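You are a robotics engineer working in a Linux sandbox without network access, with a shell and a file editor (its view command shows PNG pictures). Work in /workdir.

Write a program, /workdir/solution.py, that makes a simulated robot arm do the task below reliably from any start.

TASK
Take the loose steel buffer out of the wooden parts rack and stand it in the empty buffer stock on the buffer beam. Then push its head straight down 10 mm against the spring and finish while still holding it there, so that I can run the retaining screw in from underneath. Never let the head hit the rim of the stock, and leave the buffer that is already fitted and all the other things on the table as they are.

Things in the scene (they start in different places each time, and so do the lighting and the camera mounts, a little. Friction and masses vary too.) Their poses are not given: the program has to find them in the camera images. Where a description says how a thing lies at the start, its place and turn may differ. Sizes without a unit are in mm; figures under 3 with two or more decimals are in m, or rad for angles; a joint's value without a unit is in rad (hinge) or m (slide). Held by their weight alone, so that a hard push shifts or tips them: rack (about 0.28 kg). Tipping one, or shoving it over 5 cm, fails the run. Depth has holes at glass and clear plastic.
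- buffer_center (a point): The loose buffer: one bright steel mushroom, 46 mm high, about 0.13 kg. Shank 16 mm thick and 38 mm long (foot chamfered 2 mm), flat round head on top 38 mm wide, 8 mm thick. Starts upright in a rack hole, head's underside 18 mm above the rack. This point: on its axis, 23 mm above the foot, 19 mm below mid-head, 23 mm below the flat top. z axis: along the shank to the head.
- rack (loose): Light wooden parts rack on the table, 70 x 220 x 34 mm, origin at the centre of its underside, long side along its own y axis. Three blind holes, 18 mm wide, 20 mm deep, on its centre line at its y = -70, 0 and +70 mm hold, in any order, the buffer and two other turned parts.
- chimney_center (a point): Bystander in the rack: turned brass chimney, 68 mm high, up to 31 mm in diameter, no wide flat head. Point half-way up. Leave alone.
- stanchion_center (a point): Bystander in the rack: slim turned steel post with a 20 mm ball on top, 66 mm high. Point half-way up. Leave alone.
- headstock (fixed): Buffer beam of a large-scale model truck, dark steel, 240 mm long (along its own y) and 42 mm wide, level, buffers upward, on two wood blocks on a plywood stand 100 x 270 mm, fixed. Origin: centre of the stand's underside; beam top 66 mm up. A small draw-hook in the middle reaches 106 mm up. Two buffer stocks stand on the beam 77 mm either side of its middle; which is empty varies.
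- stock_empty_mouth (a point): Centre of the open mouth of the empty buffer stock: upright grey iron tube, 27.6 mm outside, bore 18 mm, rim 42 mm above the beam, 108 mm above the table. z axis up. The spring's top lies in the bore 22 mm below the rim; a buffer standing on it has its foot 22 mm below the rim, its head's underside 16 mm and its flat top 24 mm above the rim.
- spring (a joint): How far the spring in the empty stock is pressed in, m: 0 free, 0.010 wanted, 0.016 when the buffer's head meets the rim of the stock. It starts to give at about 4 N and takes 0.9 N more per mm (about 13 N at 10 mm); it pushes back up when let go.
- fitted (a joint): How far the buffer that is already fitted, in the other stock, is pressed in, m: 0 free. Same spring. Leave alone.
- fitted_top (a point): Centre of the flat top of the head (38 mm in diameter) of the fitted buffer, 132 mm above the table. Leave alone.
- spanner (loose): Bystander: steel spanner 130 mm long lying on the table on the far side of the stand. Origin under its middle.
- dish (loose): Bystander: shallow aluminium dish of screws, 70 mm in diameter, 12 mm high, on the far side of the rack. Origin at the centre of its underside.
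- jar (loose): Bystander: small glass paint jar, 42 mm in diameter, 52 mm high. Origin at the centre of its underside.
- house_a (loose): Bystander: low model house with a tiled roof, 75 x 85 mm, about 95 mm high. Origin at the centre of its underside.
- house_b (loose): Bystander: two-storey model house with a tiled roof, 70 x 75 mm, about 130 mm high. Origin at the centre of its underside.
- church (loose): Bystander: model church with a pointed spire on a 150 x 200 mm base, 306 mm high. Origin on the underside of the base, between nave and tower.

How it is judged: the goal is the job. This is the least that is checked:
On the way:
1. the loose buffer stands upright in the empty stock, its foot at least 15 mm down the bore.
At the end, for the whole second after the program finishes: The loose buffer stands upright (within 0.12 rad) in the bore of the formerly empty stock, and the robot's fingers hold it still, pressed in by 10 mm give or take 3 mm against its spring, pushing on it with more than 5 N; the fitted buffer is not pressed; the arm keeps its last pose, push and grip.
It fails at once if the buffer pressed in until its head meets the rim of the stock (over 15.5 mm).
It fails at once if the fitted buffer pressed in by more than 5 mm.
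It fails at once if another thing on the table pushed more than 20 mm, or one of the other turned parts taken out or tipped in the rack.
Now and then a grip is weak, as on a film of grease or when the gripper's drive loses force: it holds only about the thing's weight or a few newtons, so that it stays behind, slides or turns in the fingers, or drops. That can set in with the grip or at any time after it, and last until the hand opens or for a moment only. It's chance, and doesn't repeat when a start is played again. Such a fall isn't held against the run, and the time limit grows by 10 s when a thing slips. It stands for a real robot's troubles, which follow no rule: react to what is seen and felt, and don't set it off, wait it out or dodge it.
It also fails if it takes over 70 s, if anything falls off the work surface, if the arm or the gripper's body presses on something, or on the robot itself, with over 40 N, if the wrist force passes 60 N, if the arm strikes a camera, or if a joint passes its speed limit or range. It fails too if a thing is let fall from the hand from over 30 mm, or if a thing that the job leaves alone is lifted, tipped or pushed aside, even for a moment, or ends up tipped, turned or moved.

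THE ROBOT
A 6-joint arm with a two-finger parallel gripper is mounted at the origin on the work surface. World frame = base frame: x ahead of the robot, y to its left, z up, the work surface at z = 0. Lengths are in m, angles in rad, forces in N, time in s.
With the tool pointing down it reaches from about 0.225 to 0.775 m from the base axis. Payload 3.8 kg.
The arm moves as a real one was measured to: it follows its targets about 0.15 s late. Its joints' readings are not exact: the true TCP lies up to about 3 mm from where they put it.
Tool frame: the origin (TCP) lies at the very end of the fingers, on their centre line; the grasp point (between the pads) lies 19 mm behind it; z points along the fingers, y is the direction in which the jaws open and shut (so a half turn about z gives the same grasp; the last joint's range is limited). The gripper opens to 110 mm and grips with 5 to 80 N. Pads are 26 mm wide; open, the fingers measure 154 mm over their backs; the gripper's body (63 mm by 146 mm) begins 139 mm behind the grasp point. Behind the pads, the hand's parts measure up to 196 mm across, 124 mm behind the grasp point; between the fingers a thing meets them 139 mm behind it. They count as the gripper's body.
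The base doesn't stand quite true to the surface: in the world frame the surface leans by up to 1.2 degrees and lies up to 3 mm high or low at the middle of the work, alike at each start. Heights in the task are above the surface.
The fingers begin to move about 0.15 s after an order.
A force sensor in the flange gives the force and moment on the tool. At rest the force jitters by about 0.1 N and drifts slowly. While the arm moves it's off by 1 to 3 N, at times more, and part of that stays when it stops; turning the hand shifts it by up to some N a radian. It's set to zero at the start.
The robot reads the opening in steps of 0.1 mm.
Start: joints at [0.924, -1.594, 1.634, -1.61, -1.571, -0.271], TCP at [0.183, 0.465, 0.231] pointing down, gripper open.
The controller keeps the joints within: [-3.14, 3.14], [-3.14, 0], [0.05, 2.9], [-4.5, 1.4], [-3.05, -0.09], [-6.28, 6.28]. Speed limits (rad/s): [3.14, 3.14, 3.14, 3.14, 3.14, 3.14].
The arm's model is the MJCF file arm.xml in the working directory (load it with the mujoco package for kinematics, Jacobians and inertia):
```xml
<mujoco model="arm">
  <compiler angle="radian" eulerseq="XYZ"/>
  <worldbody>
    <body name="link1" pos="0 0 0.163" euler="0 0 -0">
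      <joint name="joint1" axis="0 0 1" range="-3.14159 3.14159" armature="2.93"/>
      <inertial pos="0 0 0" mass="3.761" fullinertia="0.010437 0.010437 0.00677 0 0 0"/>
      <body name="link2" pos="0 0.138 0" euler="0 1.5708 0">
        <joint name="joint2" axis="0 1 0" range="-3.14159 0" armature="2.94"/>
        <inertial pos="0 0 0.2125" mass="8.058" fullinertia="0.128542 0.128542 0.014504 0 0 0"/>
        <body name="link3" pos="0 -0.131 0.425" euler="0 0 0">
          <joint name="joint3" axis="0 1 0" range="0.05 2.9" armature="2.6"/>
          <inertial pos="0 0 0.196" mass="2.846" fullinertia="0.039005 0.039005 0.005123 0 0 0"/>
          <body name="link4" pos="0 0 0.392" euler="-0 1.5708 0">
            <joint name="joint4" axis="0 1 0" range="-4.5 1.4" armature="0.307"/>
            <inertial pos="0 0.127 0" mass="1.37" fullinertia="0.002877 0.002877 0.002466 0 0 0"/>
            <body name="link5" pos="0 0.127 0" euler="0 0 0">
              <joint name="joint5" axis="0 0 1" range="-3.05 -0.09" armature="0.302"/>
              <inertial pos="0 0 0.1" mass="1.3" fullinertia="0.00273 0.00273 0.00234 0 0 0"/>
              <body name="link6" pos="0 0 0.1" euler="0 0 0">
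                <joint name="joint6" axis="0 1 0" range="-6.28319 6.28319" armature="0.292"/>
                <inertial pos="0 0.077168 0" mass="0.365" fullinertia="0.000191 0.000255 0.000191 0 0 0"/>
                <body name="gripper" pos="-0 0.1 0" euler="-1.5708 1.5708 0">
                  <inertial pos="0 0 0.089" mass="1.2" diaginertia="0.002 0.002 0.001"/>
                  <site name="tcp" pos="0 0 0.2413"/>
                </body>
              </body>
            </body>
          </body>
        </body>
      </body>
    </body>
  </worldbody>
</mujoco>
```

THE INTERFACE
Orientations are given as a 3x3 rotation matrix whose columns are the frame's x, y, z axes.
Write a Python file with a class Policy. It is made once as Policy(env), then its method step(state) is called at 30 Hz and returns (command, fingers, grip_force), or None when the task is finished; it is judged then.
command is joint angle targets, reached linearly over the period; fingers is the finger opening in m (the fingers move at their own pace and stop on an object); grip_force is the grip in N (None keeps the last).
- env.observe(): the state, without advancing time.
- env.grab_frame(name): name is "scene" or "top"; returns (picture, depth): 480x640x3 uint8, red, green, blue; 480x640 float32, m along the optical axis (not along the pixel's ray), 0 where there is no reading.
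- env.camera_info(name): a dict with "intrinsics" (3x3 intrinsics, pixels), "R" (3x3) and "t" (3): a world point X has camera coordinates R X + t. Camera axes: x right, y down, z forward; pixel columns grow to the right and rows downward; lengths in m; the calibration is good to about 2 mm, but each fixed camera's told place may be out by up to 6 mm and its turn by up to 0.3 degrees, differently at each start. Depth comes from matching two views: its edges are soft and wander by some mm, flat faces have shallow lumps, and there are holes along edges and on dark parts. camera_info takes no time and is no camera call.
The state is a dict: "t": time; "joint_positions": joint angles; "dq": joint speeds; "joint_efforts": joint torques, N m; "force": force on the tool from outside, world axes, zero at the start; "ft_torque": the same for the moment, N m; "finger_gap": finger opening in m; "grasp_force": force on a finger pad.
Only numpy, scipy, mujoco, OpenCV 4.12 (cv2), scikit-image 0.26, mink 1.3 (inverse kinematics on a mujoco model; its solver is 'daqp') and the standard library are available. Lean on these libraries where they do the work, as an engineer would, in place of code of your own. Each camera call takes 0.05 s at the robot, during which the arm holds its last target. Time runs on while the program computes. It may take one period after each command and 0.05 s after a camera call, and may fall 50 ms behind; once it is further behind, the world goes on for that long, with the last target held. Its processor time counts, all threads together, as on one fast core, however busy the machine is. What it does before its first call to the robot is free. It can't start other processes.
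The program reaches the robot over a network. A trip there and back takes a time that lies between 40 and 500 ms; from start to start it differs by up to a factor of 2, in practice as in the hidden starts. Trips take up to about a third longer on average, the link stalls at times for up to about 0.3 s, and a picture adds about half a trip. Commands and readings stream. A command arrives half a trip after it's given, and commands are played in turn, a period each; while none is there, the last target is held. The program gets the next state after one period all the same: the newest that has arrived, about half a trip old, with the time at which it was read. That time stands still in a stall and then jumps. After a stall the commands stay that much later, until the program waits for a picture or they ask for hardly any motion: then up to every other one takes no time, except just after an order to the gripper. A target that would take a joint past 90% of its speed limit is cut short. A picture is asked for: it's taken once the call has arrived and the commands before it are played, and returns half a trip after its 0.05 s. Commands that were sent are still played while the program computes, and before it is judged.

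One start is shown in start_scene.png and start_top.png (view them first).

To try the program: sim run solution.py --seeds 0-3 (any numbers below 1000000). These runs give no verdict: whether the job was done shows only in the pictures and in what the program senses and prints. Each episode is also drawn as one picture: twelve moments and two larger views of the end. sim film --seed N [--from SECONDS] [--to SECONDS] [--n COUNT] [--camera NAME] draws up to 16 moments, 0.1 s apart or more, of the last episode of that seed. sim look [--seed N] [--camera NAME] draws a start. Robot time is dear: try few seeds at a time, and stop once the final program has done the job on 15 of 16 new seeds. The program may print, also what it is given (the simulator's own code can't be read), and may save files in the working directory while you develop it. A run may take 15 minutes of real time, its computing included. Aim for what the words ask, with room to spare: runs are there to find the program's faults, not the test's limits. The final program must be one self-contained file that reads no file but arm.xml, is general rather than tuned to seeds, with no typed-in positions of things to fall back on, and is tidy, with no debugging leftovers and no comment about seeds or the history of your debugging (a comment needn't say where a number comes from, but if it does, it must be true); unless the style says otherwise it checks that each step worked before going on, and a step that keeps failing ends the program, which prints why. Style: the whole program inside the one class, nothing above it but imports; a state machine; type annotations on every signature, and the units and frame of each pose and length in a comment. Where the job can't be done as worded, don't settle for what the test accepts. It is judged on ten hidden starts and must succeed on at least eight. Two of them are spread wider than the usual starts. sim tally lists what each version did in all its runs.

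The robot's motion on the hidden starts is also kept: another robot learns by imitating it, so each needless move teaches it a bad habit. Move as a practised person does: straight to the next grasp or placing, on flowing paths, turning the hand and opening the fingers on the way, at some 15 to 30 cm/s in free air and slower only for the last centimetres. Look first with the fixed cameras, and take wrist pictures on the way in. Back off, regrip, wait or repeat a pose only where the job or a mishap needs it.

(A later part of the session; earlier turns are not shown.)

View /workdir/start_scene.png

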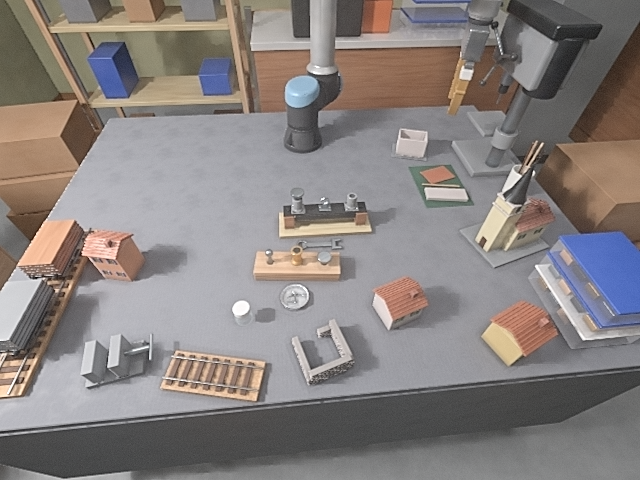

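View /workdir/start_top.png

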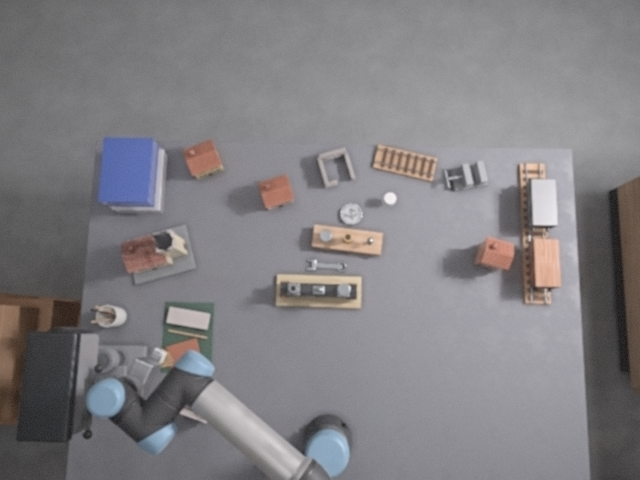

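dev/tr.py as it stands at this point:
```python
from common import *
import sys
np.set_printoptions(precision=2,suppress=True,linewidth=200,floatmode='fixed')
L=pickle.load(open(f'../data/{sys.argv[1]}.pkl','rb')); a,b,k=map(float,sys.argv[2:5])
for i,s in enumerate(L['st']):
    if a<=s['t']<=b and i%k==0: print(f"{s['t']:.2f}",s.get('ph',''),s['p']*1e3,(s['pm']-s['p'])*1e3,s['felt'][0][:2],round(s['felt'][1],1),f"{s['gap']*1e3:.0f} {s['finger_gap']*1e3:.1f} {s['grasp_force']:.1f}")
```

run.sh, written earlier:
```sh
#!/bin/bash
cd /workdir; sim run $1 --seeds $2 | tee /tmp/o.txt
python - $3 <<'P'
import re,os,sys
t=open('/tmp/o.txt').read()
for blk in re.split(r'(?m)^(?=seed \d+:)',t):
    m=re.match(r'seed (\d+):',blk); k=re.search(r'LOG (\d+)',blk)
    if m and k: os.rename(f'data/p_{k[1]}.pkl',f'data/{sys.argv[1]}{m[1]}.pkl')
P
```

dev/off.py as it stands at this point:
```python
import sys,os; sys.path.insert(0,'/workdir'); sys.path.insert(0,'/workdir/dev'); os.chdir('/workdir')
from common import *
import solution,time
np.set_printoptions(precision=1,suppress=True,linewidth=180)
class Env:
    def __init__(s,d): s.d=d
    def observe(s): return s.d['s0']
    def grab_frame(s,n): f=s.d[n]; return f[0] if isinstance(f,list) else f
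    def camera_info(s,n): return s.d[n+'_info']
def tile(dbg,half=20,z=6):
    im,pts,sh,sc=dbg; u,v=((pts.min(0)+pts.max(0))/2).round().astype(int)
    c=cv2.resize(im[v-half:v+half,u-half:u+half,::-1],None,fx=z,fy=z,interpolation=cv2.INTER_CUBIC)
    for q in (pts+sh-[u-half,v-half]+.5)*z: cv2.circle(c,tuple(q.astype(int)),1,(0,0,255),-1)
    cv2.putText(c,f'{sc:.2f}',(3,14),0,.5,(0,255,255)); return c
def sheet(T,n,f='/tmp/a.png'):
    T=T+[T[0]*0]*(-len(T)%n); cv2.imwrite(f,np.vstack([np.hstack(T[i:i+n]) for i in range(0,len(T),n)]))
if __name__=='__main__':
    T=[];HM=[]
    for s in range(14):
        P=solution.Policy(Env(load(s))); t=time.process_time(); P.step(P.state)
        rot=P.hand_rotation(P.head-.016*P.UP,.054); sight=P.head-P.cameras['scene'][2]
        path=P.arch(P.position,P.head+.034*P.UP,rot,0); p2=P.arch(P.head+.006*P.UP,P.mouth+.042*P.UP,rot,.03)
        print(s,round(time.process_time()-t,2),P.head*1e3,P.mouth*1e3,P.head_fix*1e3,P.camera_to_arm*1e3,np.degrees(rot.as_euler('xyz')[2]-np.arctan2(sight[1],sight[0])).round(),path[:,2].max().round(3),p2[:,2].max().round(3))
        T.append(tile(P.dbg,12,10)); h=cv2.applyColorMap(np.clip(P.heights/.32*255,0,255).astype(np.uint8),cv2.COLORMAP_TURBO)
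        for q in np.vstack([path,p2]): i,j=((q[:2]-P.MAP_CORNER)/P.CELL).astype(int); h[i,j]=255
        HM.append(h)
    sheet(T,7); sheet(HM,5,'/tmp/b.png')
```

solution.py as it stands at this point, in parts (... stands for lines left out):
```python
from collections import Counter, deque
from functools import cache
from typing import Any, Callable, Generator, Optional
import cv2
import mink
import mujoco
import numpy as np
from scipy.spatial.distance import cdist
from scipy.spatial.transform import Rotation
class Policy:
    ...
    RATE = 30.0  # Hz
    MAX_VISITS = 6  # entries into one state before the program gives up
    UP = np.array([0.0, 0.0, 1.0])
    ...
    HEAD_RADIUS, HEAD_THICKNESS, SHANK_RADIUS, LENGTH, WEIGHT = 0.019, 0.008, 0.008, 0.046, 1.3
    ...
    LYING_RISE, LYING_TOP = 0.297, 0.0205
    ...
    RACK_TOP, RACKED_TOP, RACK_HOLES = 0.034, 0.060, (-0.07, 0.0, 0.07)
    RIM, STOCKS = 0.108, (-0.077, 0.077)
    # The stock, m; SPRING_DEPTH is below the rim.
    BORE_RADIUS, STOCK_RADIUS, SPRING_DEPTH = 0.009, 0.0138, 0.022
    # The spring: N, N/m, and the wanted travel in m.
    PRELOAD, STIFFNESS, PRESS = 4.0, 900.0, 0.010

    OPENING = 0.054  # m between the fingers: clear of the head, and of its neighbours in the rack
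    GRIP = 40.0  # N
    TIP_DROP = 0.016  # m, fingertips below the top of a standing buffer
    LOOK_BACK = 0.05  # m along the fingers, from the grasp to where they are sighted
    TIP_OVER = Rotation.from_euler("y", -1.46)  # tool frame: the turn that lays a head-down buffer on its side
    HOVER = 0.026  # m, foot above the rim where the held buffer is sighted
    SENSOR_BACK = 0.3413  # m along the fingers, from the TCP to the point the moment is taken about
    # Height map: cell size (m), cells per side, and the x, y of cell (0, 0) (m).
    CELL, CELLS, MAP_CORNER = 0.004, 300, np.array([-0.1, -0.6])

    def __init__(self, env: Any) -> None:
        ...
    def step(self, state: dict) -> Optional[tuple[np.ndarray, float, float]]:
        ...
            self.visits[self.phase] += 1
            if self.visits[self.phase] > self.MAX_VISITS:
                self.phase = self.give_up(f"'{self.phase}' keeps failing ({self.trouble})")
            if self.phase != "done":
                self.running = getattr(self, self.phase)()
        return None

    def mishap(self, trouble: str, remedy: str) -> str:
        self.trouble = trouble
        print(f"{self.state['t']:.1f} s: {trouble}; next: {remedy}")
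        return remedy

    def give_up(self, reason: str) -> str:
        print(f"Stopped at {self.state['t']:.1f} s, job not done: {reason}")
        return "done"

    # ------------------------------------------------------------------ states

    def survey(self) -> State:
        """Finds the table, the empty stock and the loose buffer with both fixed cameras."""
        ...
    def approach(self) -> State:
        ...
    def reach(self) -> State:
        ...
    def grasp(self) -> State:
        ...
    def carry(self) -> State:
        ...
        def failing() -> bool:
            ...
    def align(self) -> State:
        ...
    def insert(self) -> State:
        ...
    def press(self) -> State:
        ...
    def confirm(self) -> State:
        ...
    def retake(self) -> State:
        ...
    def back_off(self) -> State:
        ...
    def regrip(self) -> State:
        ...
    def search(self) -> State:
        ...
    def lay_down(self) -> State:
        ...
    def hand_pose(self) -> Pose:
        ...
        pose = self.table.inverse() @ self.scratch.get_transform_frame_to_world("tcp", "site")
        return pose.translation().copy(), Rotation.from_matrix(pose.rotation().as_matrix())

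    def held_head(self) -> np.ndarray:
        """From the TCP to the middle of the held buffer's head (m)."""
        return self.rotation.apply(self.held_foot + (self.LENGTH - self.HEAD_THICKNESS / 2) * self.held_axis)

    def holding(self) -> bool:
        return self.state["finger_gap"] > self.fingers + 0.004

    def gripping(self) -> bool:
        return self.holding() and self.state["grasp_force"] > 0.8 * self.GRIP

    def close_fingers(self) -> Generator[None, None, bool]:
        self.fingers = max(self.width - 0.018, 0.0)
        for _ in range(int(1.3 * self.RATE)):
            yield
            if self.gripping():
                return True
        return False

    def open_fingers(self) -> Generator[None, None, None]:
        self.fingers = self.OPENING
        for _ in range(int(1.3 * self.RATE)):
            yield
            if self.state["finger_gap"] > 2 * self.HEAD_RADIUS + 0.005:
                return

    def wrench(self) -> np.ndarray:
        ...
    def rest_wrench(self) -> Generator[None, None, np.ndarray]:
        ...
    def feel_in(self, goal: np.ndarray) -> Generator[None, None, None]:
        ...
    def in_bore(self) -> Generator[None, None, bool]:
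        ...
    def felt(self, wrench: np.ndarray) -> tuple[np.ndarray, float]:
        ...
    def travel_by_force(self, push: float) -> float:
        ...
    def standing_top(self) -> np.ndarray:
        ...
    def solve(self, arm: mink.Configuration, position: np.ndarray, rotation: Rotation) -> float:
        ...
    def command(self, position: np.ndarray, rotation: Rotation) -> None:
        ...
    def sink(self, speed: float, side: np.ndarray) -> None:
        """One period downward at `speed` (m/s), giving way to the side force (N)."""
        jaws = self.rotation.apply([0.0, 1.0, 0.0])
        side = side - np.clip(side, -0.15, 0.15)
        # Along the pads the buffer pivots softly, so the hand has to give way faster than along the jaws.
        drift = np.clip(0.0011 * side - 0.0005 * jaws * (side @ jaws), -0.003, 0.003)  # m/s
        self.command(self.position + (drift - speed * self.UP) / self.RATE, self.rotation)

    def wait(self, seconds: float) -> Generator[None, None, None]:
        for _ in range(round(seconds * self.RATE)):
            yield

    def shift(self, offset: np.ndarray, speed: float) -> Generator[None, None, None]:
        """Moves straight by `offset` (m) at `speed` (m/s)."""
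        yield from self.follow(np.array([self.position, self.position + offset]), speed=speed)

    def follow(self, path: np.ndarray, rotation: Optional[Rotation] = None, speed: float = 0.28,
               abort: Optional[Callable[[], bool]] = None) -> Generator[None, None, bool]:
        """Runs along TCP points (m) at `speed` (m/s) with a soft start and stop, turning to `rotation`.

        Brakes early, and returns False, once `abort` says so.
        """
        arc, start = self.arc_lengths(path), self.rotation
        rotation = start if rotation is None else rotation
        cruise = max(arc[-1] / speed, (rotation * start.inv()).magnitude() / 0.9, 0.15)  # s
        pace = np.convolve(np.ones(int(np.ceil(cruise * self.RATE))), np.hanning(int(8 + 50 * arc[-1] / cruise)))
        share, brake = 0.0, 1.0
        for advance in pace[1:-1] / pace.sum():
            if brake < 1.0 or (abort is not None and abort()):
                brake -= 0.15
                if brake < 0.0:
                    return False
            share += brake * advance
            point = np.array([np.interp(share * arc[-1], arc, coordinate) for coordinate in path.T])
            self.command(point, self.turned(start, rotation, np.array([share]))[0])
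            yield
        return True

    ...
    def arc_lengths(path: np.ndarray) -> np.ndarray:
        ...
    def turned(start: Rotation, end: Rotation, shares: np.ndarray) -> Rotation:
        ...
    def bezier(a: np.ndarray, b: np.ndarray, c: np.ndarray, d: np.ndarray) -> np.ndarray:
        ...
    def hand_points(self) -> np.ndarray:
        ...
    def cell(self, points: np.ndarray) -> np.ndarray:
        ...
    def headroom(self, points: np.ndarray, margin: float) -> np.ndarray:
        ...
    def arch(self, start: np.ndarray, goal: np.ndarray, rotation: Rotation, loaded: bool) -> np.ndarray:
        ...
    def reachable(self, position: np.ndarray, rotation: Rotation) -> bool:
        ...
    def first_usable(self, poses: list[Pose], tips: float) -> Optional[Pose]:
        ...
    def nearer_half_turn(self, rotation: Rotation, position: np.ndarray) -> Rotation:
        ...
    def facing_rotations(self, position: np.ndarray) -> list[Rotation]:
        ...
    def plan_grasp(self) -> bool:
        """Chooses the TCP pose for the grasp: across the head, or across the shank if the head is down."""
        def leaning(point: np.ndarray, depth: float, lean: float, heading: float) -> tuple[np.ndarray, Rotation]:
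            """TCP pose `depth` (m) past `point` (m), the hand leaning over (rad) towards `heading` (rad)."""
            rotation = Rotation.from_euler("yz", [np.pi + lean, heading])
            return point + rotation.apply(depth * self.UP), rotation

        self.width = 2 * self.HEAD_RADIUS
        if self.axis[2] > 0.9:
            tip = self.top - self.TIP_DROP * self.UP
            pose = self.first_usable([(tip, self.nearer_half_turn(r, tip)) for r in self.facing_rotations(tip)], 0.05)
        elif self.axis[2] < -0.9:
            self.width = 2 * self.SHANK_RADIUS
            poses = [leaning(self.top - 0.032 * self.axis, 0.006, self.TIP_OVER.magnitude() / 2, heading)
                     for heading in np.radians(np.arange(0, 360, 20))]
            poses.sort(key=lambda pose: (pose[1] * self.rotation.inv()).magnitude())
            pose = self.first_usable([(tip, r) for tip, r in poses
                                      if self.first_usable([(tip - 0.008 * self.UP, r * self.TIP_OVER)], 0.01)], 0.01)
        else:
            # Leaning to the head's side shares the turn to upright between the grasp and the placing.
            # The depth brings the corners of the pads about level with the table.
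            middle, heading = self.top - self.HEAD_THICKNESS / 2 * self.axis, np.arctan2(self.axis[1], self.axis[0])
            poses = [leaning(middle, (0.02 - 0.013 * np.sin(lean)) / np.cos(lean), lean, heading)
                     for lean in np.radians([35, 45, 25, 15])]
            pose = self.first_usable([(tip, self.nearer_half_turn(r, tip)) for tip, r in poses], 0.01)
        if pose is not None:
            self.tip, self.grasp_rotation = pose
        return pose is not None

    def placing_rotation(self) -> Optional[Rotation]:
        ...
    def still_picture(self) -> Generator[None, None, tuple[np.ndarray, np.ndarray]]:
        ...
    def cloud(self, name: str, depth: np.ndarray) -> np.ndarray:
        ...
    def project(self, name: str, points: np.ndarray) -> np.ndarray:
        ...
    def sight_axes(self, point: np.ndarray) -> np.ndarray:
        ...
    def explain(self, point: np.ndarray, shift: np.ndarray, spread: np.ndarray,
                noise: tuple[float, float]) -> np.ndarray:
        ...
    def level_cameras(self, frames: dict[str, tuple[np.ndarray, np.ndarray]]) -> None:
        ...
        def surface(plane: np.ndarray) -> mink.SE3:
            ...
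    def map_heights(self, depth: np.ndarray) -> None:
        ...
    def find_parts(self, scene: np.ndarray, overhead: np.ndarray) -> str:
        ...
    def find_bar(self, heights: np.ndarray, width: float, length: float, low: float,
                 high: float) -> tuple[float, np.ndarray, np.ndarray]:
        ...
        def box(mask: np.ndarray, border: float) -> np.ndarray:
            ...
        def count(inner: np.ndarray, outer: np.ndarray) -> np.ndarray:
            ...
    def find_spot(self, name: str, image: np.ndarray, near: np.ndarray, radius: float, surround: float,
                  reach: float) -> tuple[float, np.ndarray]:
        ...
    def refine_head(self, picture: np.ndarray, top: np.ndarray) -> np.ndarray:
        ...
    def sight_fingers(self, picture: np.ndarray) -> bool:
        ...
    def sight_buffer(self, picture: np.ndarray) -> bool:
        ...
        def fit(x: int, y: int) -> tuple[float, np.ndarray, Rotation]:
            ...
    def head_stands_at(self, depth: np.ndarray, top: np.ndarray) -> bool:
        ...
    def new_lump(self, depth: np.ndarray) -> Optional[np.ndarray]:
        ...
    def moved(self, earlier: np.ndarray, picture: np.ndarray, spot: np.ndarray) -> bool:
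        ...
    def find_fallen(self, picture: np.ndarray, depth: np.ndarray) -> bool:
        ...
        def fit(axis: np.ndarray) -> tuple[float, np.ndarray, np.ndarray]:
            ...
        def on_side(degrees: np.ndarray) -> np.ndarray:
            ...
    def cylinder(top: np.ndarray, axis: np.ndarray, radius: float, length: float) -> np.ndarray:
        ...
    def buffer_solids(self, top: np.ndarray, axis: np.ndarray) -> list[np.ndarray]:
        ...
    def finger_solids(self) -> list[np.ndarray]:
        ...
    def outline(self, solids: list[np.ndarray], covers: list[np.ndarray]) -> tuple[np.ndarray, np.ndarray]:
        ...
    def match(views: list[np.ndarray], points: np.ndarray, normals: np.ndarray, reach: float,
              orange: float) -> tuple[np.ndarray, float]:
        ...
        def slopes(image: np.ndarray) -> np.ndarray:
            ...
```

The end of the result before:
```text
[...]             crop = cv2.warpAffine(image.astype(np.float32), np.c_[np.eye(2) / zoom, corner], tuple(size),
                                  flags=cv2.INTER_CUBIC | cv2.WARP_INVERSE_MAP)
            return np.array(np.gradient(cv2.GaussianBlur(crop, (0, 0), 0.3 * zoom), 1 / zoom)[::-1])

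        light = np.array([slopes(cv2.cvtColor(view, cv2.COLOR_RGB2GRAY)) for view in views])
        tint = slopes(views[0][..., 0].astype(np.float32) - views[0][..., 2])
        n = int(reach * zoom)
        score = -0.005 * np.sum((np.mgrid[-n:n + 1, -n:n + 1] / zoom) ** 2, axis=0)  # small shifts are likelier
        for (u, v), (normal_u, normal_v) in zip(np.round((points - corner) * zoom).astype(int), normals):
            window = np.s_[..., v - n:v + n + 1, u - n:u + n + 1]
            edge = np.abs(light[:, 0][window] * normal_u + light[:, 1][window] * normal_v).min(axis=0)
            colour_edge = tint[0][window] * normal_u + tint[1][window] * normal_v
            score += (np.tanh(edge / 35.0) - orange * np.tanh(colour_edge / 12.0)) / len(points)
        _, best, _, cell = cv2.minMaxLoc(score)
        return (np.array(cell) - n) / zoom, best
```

```bash
cd /workdir && cp solution.py dev/before_tidy.py && python - <<'E'
s=open('solution.py').read()
def rep(a,b):
    global s
    assert s.count(a)==1,a
    s=s.replace(a,b)
rep("magnitude() / 0.9, 0.15)  # s","magnitude() / self.TURN_RATE, 0.15)  # s")
rep("    GRIP = 40.0  # N\n","    GRIP = 40.0  # N\n    TURN_RATE = 0.8  # rad/s, mean rate at which the hand turns\n")
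rep("heading: float) -> tuple[np.ndarray, Rotation]:","heading: float) -> Policy.Pose:")
rep("""remedy: str) -> str:
""","""remedy: str) -> str:
        \"\"\"Reports what went wrong; returns the state that deals with it.\"\"\"
""")
rep("""reason: str) -> str:
""","""reason: str) -> str:
        \"\"\"Reports why the job cannot be finished; returns the final state.\"\"\"
""")
rep("""    def holding(self) -> bool:
""","""    def holding(self) -> bool:
        \"\"\"Whether something keeps the fingers at least 0.004 m wider than ordered.\"\"\"
""")
rep("""    def gripping(self) -> bool:
""","""    def gripping(self) -> bool:
        \"\"\"Whether the pads press on it with nearly the ordered force.\"\"\"
""")
rep("""    def close_fingers(self) -> Generator[None, None, bool]:
""","""    def close_fingers(self) -> Generator[None, None, bool]:
        \"\"\"Orders 0.018 m less than the part's width; returns whether a firm grip comes about.\"\"\"
""")
rep("""    def open_fingers(self) -> Generator[None, None, None]:
""","""    def open_fingers(self) -> Generator[None, None, None]:
        \"\"\"Opens the fingers, and waits until the gap is 0.005 m wider than the head.\"\"\"
""")
rep("""    def wait(self, seconds: float) -> Generator[None, None, None]:
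""","""    def wait(self, seconds: float) -> Generator[None, None, None]:
        \"\"\"Holds the last target.\"\"\"
""")
open('solution.py','w').write(s)
E
awk 'length>120' solution.py; python -c "import solution"; sim run solution.py --seeds 100-107
```

```text
seed 100: ran (15.78 s, 0.24 s of it while the program computed)
  peaks (forces smoothed over 0.04 s; joint_speed as a share of its limit): {'wrist_N': 11.3, 'joint_speed': 0.32}
  printed:
    Holding the buffer with 12.6 N: pressed in 9.8 mm by distance, 9.6 mm by force.
seed 101: ran (15.3 s, 0.31 s of it while the program computed)
  peaks (forces smoothed over 0.04 s; joint_speed as a share of its limit): {'wrist_N': 11.96, 'joint_speed': 0.32}
  printed:
    Holding the buffer with 13.3 N: pressed in 10.0 mm by distance, 10.3 mm by force.
seed 102: ran (13.85 s, 0.31 s of it while the program computed)
  peaks (forces smoothed over 0.04 s; joint_speed as a share of its limit): {'wrist_N': 11.49, 'joint_speed': 0.26}
  printed:
    Holding the buffer with 12.9 N: pressed in 10.1 mm by distance, 9.9 mm by force.
seed 103: ran (13.97 s, 0.29 s of it while the program computed)
  peaks (forces smoothed over 0.04 s; joint_speed as a share of its limit): {'wrist_N': 11.23, 'joint_speed': 0.26}
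  printed:
    Holding the buffer with 13.0 N: pressed in 9.8 mm by distance, 10.0 mm by force.
seed 104: ran (13.72 s, 0.33 s of it while the program computed)
  peaks (forces smoothed over 0.04 s; joint_speed as a share of its limit): {'wrist_N': 11.04, 'joint_speed': 0.31}
  printed:
    Holding the buffer with 12.5 N: pressed in 9.6 mm by distance, 9.4 mm by force.
seed 105: ran (14.62 s, 0.35 s of it while the program computed)
  peaks (forces smoothed over 0.04 s; joint_speed as a share of its limit): {'wrist_N': 11.86, 'joint_speed': 0.28}
  printed:
    Holding the buffer with 12.3 N: pressed in 10.0 mm by distance, 9.3 mm by force.
seed 106: ran (14.43 s, 0.47 s of it while the program computed)
  peaks (forces smoothed over 0.04 s; joint_speed as a share of its limit): {'wrist_N': 11.37, 'joint_speed': 0.33}
  printed:
    Holding the buffer with 12.5 N: pressed in 9.8 mm by distance, 9.5 mm by force.
seed 107: ran (15.16 s, 0.57 s of it while the program computed)
  peaks (forces smoothed over 0.04 s; joint_speed as a share of its limit): {'wrist_N': 13.28, 'joint_speed': 0.33}
  printed:
    Holding the buffer with 15.3 N: pressed in 9.7 mm by distance, 12.6 mm by force.
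seed 100 drawn, picture: /workdir/pics/film_66_100.png
seed 101 drawn, picture: /workdir/pics/film_66_101.png
seed 102 drawn, picture: /workdir/pics/film_66_102.png
seed 103 drawn, picture: /workdir/pics/film_66_103.png
seed 104 drawn, picture: /workdir/pics/film_66_104.png
seed 105 drawn, picture: /workdir/pics/film_66_105.png
seed 106 drawn, picture: /workdir/pics/film_66_106.png
seed 107 drawn, picture: /workdir/pics/film_66_107.png
8 run
```

View /workdir/pics/film_66_107.png

View /workdir/pics/film_66_100.png

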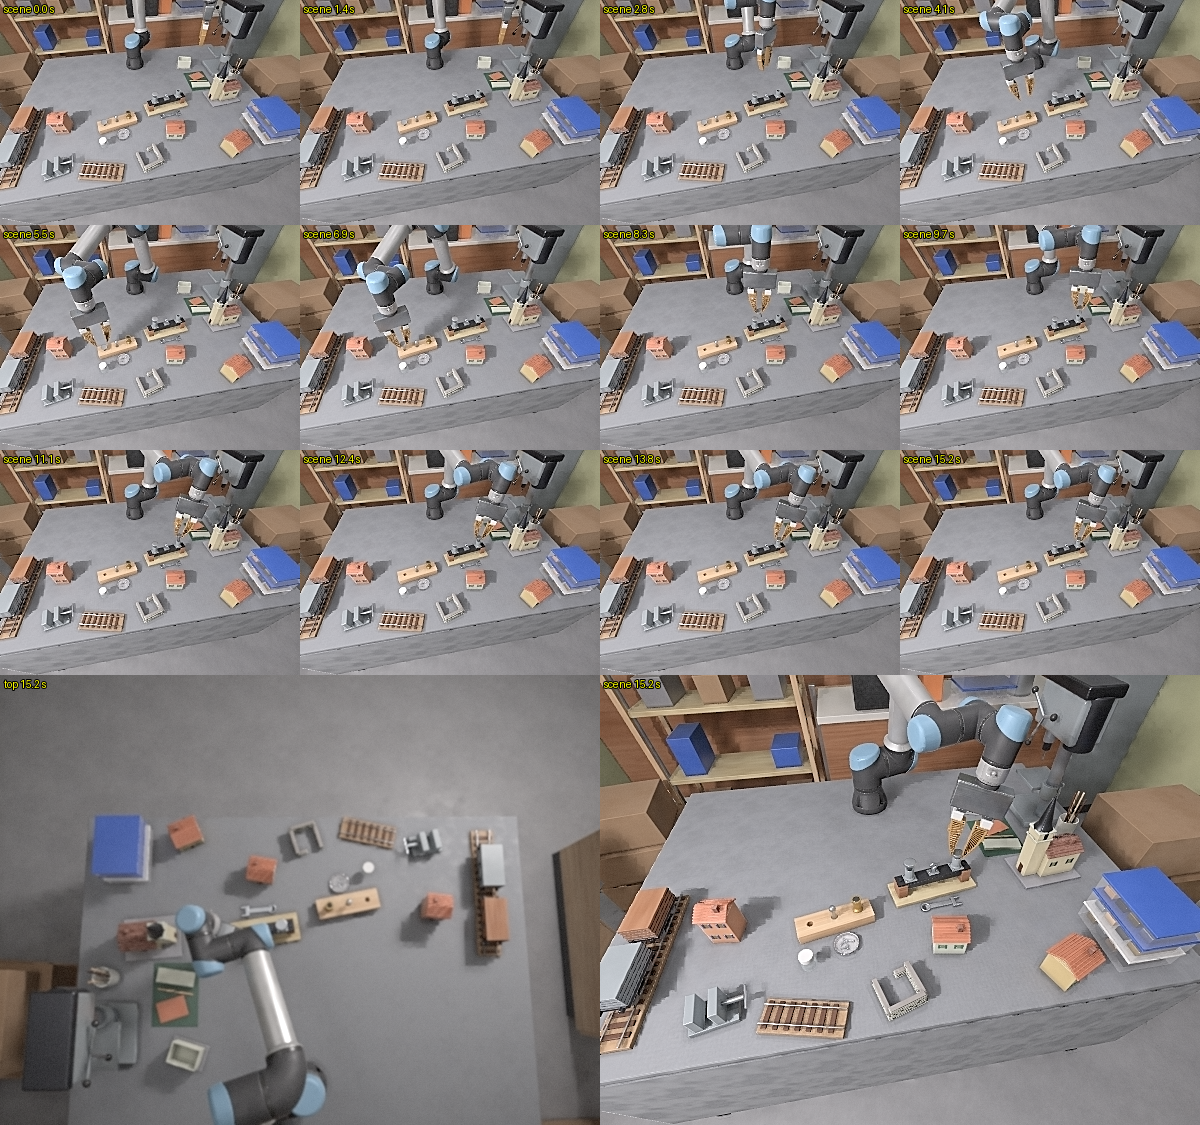

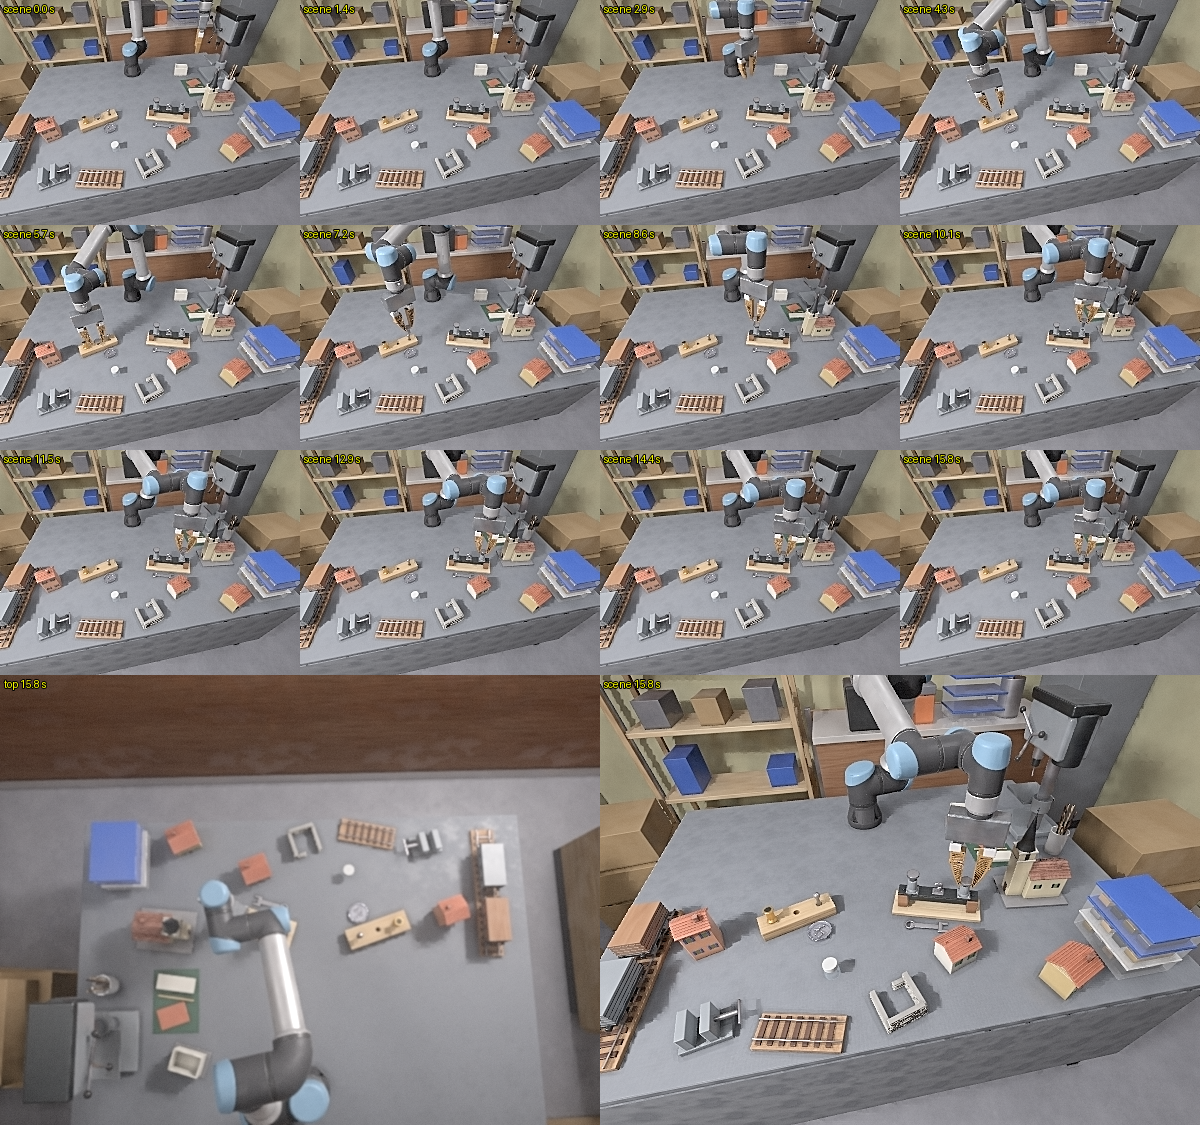

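```bash
cd /workdir && sim run solution.py --seeds 108-115
```

```bash
cd /workdir && cat solution.py dev/log_tail.py > dev/logged.py; dev/run.sh dev/logged.py 107 v; cd dev; python tr.py v107 10.5 16 3
```

```text
seed 108: ran (15.48 s, 0.36 s of it while the program computed)
  peaks (forces smoothed over 0.04 s; joint_speed as a share of its limit): {'wrist_N': 11.42, 'joint_speed': 0.34}
  printed:
    Holding the buffer with 13.1 N: pressed in 9.9 mm by distance, 10.1 mm by force.
seed 109: ran (14.91 s, 0.42 s of it while the program computed)
  peaks (forces smoothed over 0.04 s; joint_speed as a share of its limit): {'wrist_N': 12.7, 'joint_speed': 0.34}
  printed:
    Holding the buffer with 13.0 N: pressed in 9.7 mm by distance, 10.1 mm by force.
seed 110: ran (14.51 s, 0.4 s of it while the program computed)
  peaks (forces smoothed over 0.04 s; joint_speed as a share of its limit): {'wrist_N': 10.94, 'joint_speed': 0.33}
  printed:
    Holding the buffer with 12.2 N: pressed in 9.9 mm by distance, 9.1 mm by force.
seed 111: ran (14.52 s, 0.34 s of it while the program computed)
  peaks (forces smoothed over 0.04 s; joint_speed as a share of its limit): {'wrist_N': 11.63, 'joint_speed': 0.29}
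  printed:
    Holding the buffer with 13.1 N: pressed in 10.0 mm by distance, 10.1 mm by force.
seed 112: ran (14.54 s, 0.5 s of it while the program computed)
  peaks (forces smoothed over 0.04 s; joint_speed as a share of its limit): {'wrist_N': 11.84, 'joint_speed': 0.35}
  printed:
    Holding the buffer with 12.9 N: pressed in 9.7 mm by distance, 9.9 mm by force.
seed 113: ran (14.38 s, 0.43 s of it while the program computed)
  peaks (forces smoothed over 0.04 s; joint_speed as a share of its limit): {'wrist_N': 11.55, 'joint_speed': 0.31}
  printed:
    Holding the buffer with 13.0 N: pressed in 10.0 mm by distance, 10.0 mm by force.
seed 114: ran (13.05 s, 0.31 s of it while the program computed)
  peaks (forces smoothed over 0.04 s; joint_speed as a share of its limit): {'wrist_N': 11.85, 'joint_speed': 0.29}
  printed:
    Holding the buffer with 13.2 N: pressed in 9.8 mm by distance, 10.2 mm by force.
seed 115: ran (15.33 s, 0.31 s of it while the program computed)
  peaks (forces smoothed over 0.04 s; joint_speed as a share of its limit): {'wrist_N': 11.33, 'joint_speed': 0.34}
  printed:
    Holding the buffer with 13.4 N: pressed in 9.9 mm by distance, 10.4 mm by force.
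seed 108 drawn, picture: /workdir/pics/film_74_108.png
seed 109 drawn, picture: /workdir/pics/film_74_109.png
seed 110 drawn, picture: /workdir/pics/film_74_110.png
seed 111 drawn, picture: /workdir/pics/film_74_111.png
seed 112 drawn, picture: /workdir/pics/film_74_112.png
seed 113 drawn, picture: /workdir/pics/film_74_113.png
seed 114 drawn, picture: /workdir/pics/film_74_114.png
seed 115 drawn, picture: /workdir/pics/film_74_115.png
8 run
```

```text
seed 107: ran (15.32 s, 0.31 s of it while the program computed)
  peaks (forces smoothed over 0.04 s; joint_speed as a share of its limit): {'wrist_N': 11.54, 'joint_speed': 0.33}
  printed:
      fingers [-1.33 -0.33] 1.36 head 0.70 buffer [-0.33  0.83] 0.6 tilt 0.0
    Holding the buffer with 13.4 N: pressed in 9.9 mm by distance, 10.5 mm by force.
      end-aim [ -0.77   0.96 -32.32] touch -21.4 side [-1.21 -0.04 -0.  ] t 13.5
    LOG 1799228055731581569
seed 107 drawn, picture: /workdir/pics/film_75_107.png
1 run
10.53 insert [506.72 225.39 135.29] [-0.10 -0.03  2.20] [-0.02  0.01] 0.2 20 33.1 40.0
10.64 insert [506.72 225.39 134.54] [-0.10  0.00  2.16] [-0.02  0.26] -0.0 20 33.1 40.0
10.74 insert [506.72 225.40 133.79] [-0.11  0.01  2.20] [-0.07  0.41] 0.5 20 33.1 40.0
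10.85 insert [506.71 225.42 133.04] [-0.11  0.00  2.15] [-0.05  0.52] 0.8 20 33.1 40.0
10.95 insert [506.71 225.45 132.29] [-0.10  0.00  2.15] [-0.07  0.55] 0.9 20 33.1 40.0
11.05 press [506.70 225.48 131.44] [-0.10 -0.01  2.26] [-0.10  0.58] 0.1 20 33.1 40.0
11.14 press [506.69 225.51 130.07] [-0.10 -0.01  2.97] [-0.11  0.58] 0.4 20 33.1 40.0
11.24 press [506.68 225.54 128.57] [-0.10 -0.01  3.73] [-0.16  0.59] -0.1 20 33.1 40.0
11.35 press [506.68 225.57 127.07] [-0.09 -0.01  4.26] [-0.15  0.63] 0.1 20 33.1 40.0
11.43 press [506.67 225.61 125.57] [-0.09 -0.01  4.73] [-0.15  0.72] 0.1 20 33.1 40.0
11.54 press [506.66 225.65 124.07] [-0.09 -0.01  4.68] [-0.05  0.80] 0.8 20 33.1 40.0
11.65 press [506.64 225.69 122.57] [-0.09 -0.02  4.58] [-0.08  0.89] 0.5 20 33.1 40.0
11.75 press [506.63 225.74 121.07] [-0.09 -0.01  4.58] [-0.09  0.92] 0.5 20 33.1 40.0
11.85 press [506.62 225.80 119.57] [-0.10 -0.01  4.58] [-0.16  1.01] 0.5 20 33.1 40.0
11.93 press [506.60 225.86 118.07] [-0.09 -0.04  4.84] [-0.14  1.05] 0.5 20 33.1 40.0
12.04 press [506.58 225.92 116.57] [-0.08 -0.04  4.71] [-0.10  1.09] 0.4 20 33.1 40.0
12.14 press [506.57 225.98 115.07] [-0.08 -0.05  4.72] [-0.14  1.10] 0.4 20 33.1 40.0
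12.24 press [506.55 226.05 113.57] [-0.08 -0.05  4.71] [-0.15  1.12] 0.3 20 33.1 40.0
12.33 press [506.53 226.11 112.07] [-0.07 -0.06  4.84] [-0.15  1.11] 0.4 20 33.1 40.0
12.43 press [506.47 226.16 110.60] [ 0.19 -0.04  5.13] [-0.68  0.69] 5.6 20 33.1 40.0
12.55 press [506.40 226.21 109.11] [ 0.32 -0.01  5.01] [-0.87  0.64] 6.7 20 33.1 40.0
12.62 press [506.30 226.25 107.67] [0.45 0.01 5.41] [-1.07  0.49] 8.0 20 33.1 40.0
12.74 press [506.19 226.29 106.62] [0.57 0.04 4.85] [-1.27  0.41] 9.3 20 33.1 40.0
12.84 press [506.05 226.33 106.00] [0.70 0.05 4.08] [-1.42  0.39] 10.3 20 33.1 40.0
12.95 confirm [505.96 226.35 105.76] [0.76 0.08 2.92] [-1.54  0.24] 11.4 20 33.1 40.0
13.04 confirm [505.96 226.35 105.76] [0.71 0.12 2.01] [-1.46  0.13] 12.5 20 33.1 40.0
13.14 confirm [505.96 226.35 105.76] [0.66 0.14 1.35] [-1.31  0.04] 12.6 20 33.1 40.0
13.24 confirm [505.96 226.35 105.76] [0.62 0.15 1.07] [-1.22 -0.04] 13.3 20 33.1 40.0
13.34 confirm [505.96 226.35 105.76] [0.61 0.16 0.99] [-1.18 -0.06] 13.3 20 33.1 40.0
13.44 confirm [505.96 226.35 105.76] [0.61 0.16 0.97] [-1.20 -0.05] 13.4 20 33.1 40.0
```

```bash
cd /workdir && python - <<'E'
import cv2,glob,numpy as np
t=[]
for s in range(100,116):
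    f=f'pics/film_{66 if s<108 else 74}_{s}.png'
    im=cv2.imread(f)[825:975,730:1050]
    im=cv2.resize(im,None,fx=1.5,fy=1.5,interpolation=cv2.INTER_CUBIC)
    cv2.putText(im,str(s),(5,20),0,0.7,(0,255,255),2); t.append(im)
cv2.imwrite('pics/ends.png',np.vstack([np.hstack(t[i:i+4]) for i in range(0,16,4)]))
E
sim tally | tail -40; grep -n -i "seed\|debug\|open(\|pickle" solution.py
```

View /workdir/pics/ends.png

```text
versions 1-7: 34 runs
version 8, dev/inject.py: 4 runs, on seeds 20-23; peak wrist force 16 N, highest fall 108 mm, largest shift of a thing to be left alone 0 mm
version 9, dev/inject.py: 2 runs, on seeds 24-25; peak wrist force 11 N, highest fall 0 mm, largest shift of a thing to be left alone 0 mm
version 10, dev/inject.py: 2 runs, on seeds 26-27; peak wrist force 25 N, highest fall 0 mm, largest shift of a thing to be left alone 0 mm
version 11, dev/inject.py: 1 runs, on seeds 28; peak wrist force 14 N, highest fall 28 mm, largest shift of a thing to be left alone 0 mm
version 12, dev/inject.py: 1 runs, on seeds 21; peak wrist force 18 N, highest fall 85 mm, largest shift of a thing to be left alone 0 mm
version 13, dev/logged.py: 8 runs, on seeds 30-37; peak wrist force 26 N, highest fall 0 mm, largest shift of a thing to be left alone 0 mm
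version 14, dev/inject.py: 1 runs, on seeds 28; peak wrist force 11 N, highest fall 0 mm, largest shift of a thing to be left alone 0 mm
version 15, dev/inject.py: 1 runs, on seeds 29; peak wrist force 11 N, highest fall 0 mm, largest shift of a thing to be left alone 0 mm
version 16, dev/inject.py: 2 runs, on seeds 40-41; peak wrist force 12 N, highest fall 6 mm, largest shift of a thing to be left alone 5 mm
version 17, dev/inject.py: 2 runs, on seeds 42-43; peak wrist force 14 N, highest fall 99 mm, largest shift of a thing to be left alone 2 mm
version 18, solution.py as it stands: 16 runs, on seeds 100-115; peak wrist force 13 N, highest fall 0 mm, largest shift of a thing to be left alone 0 mm
version 19, dev/logged.py: 1 runs, on seeds 107; peak wrist force 12 N, highest fall 0 mm, largest shift of a thing to be left alone 0 mm
```

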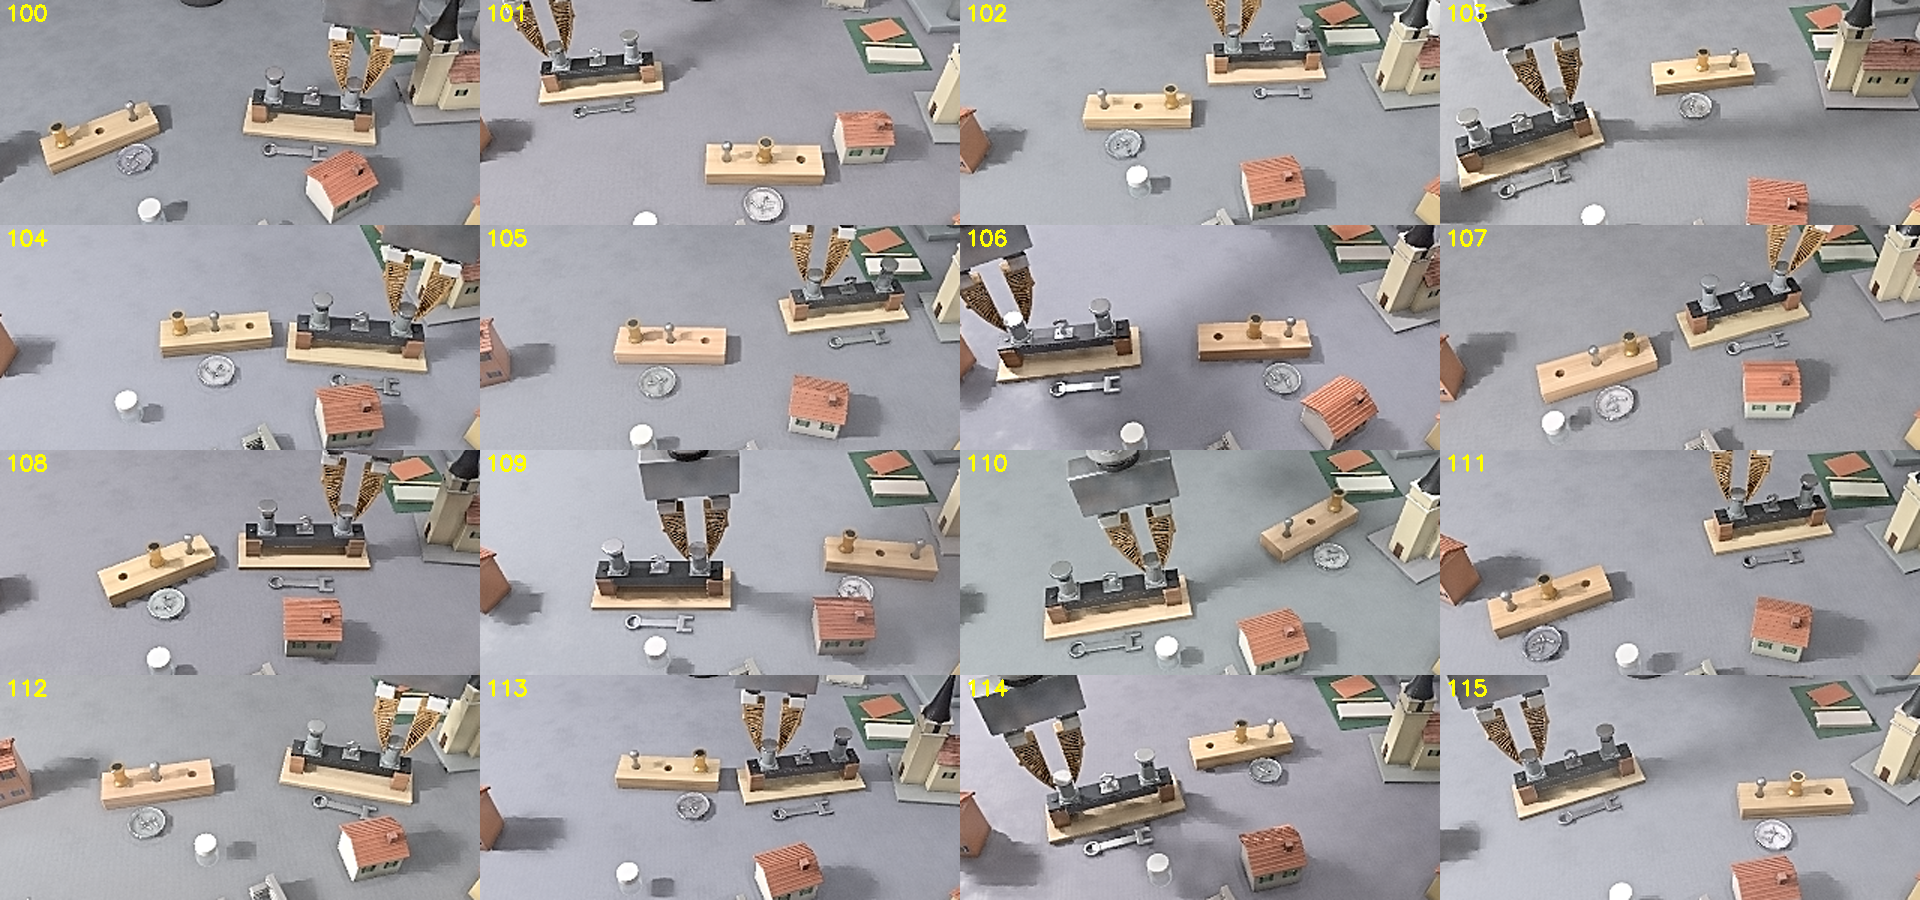

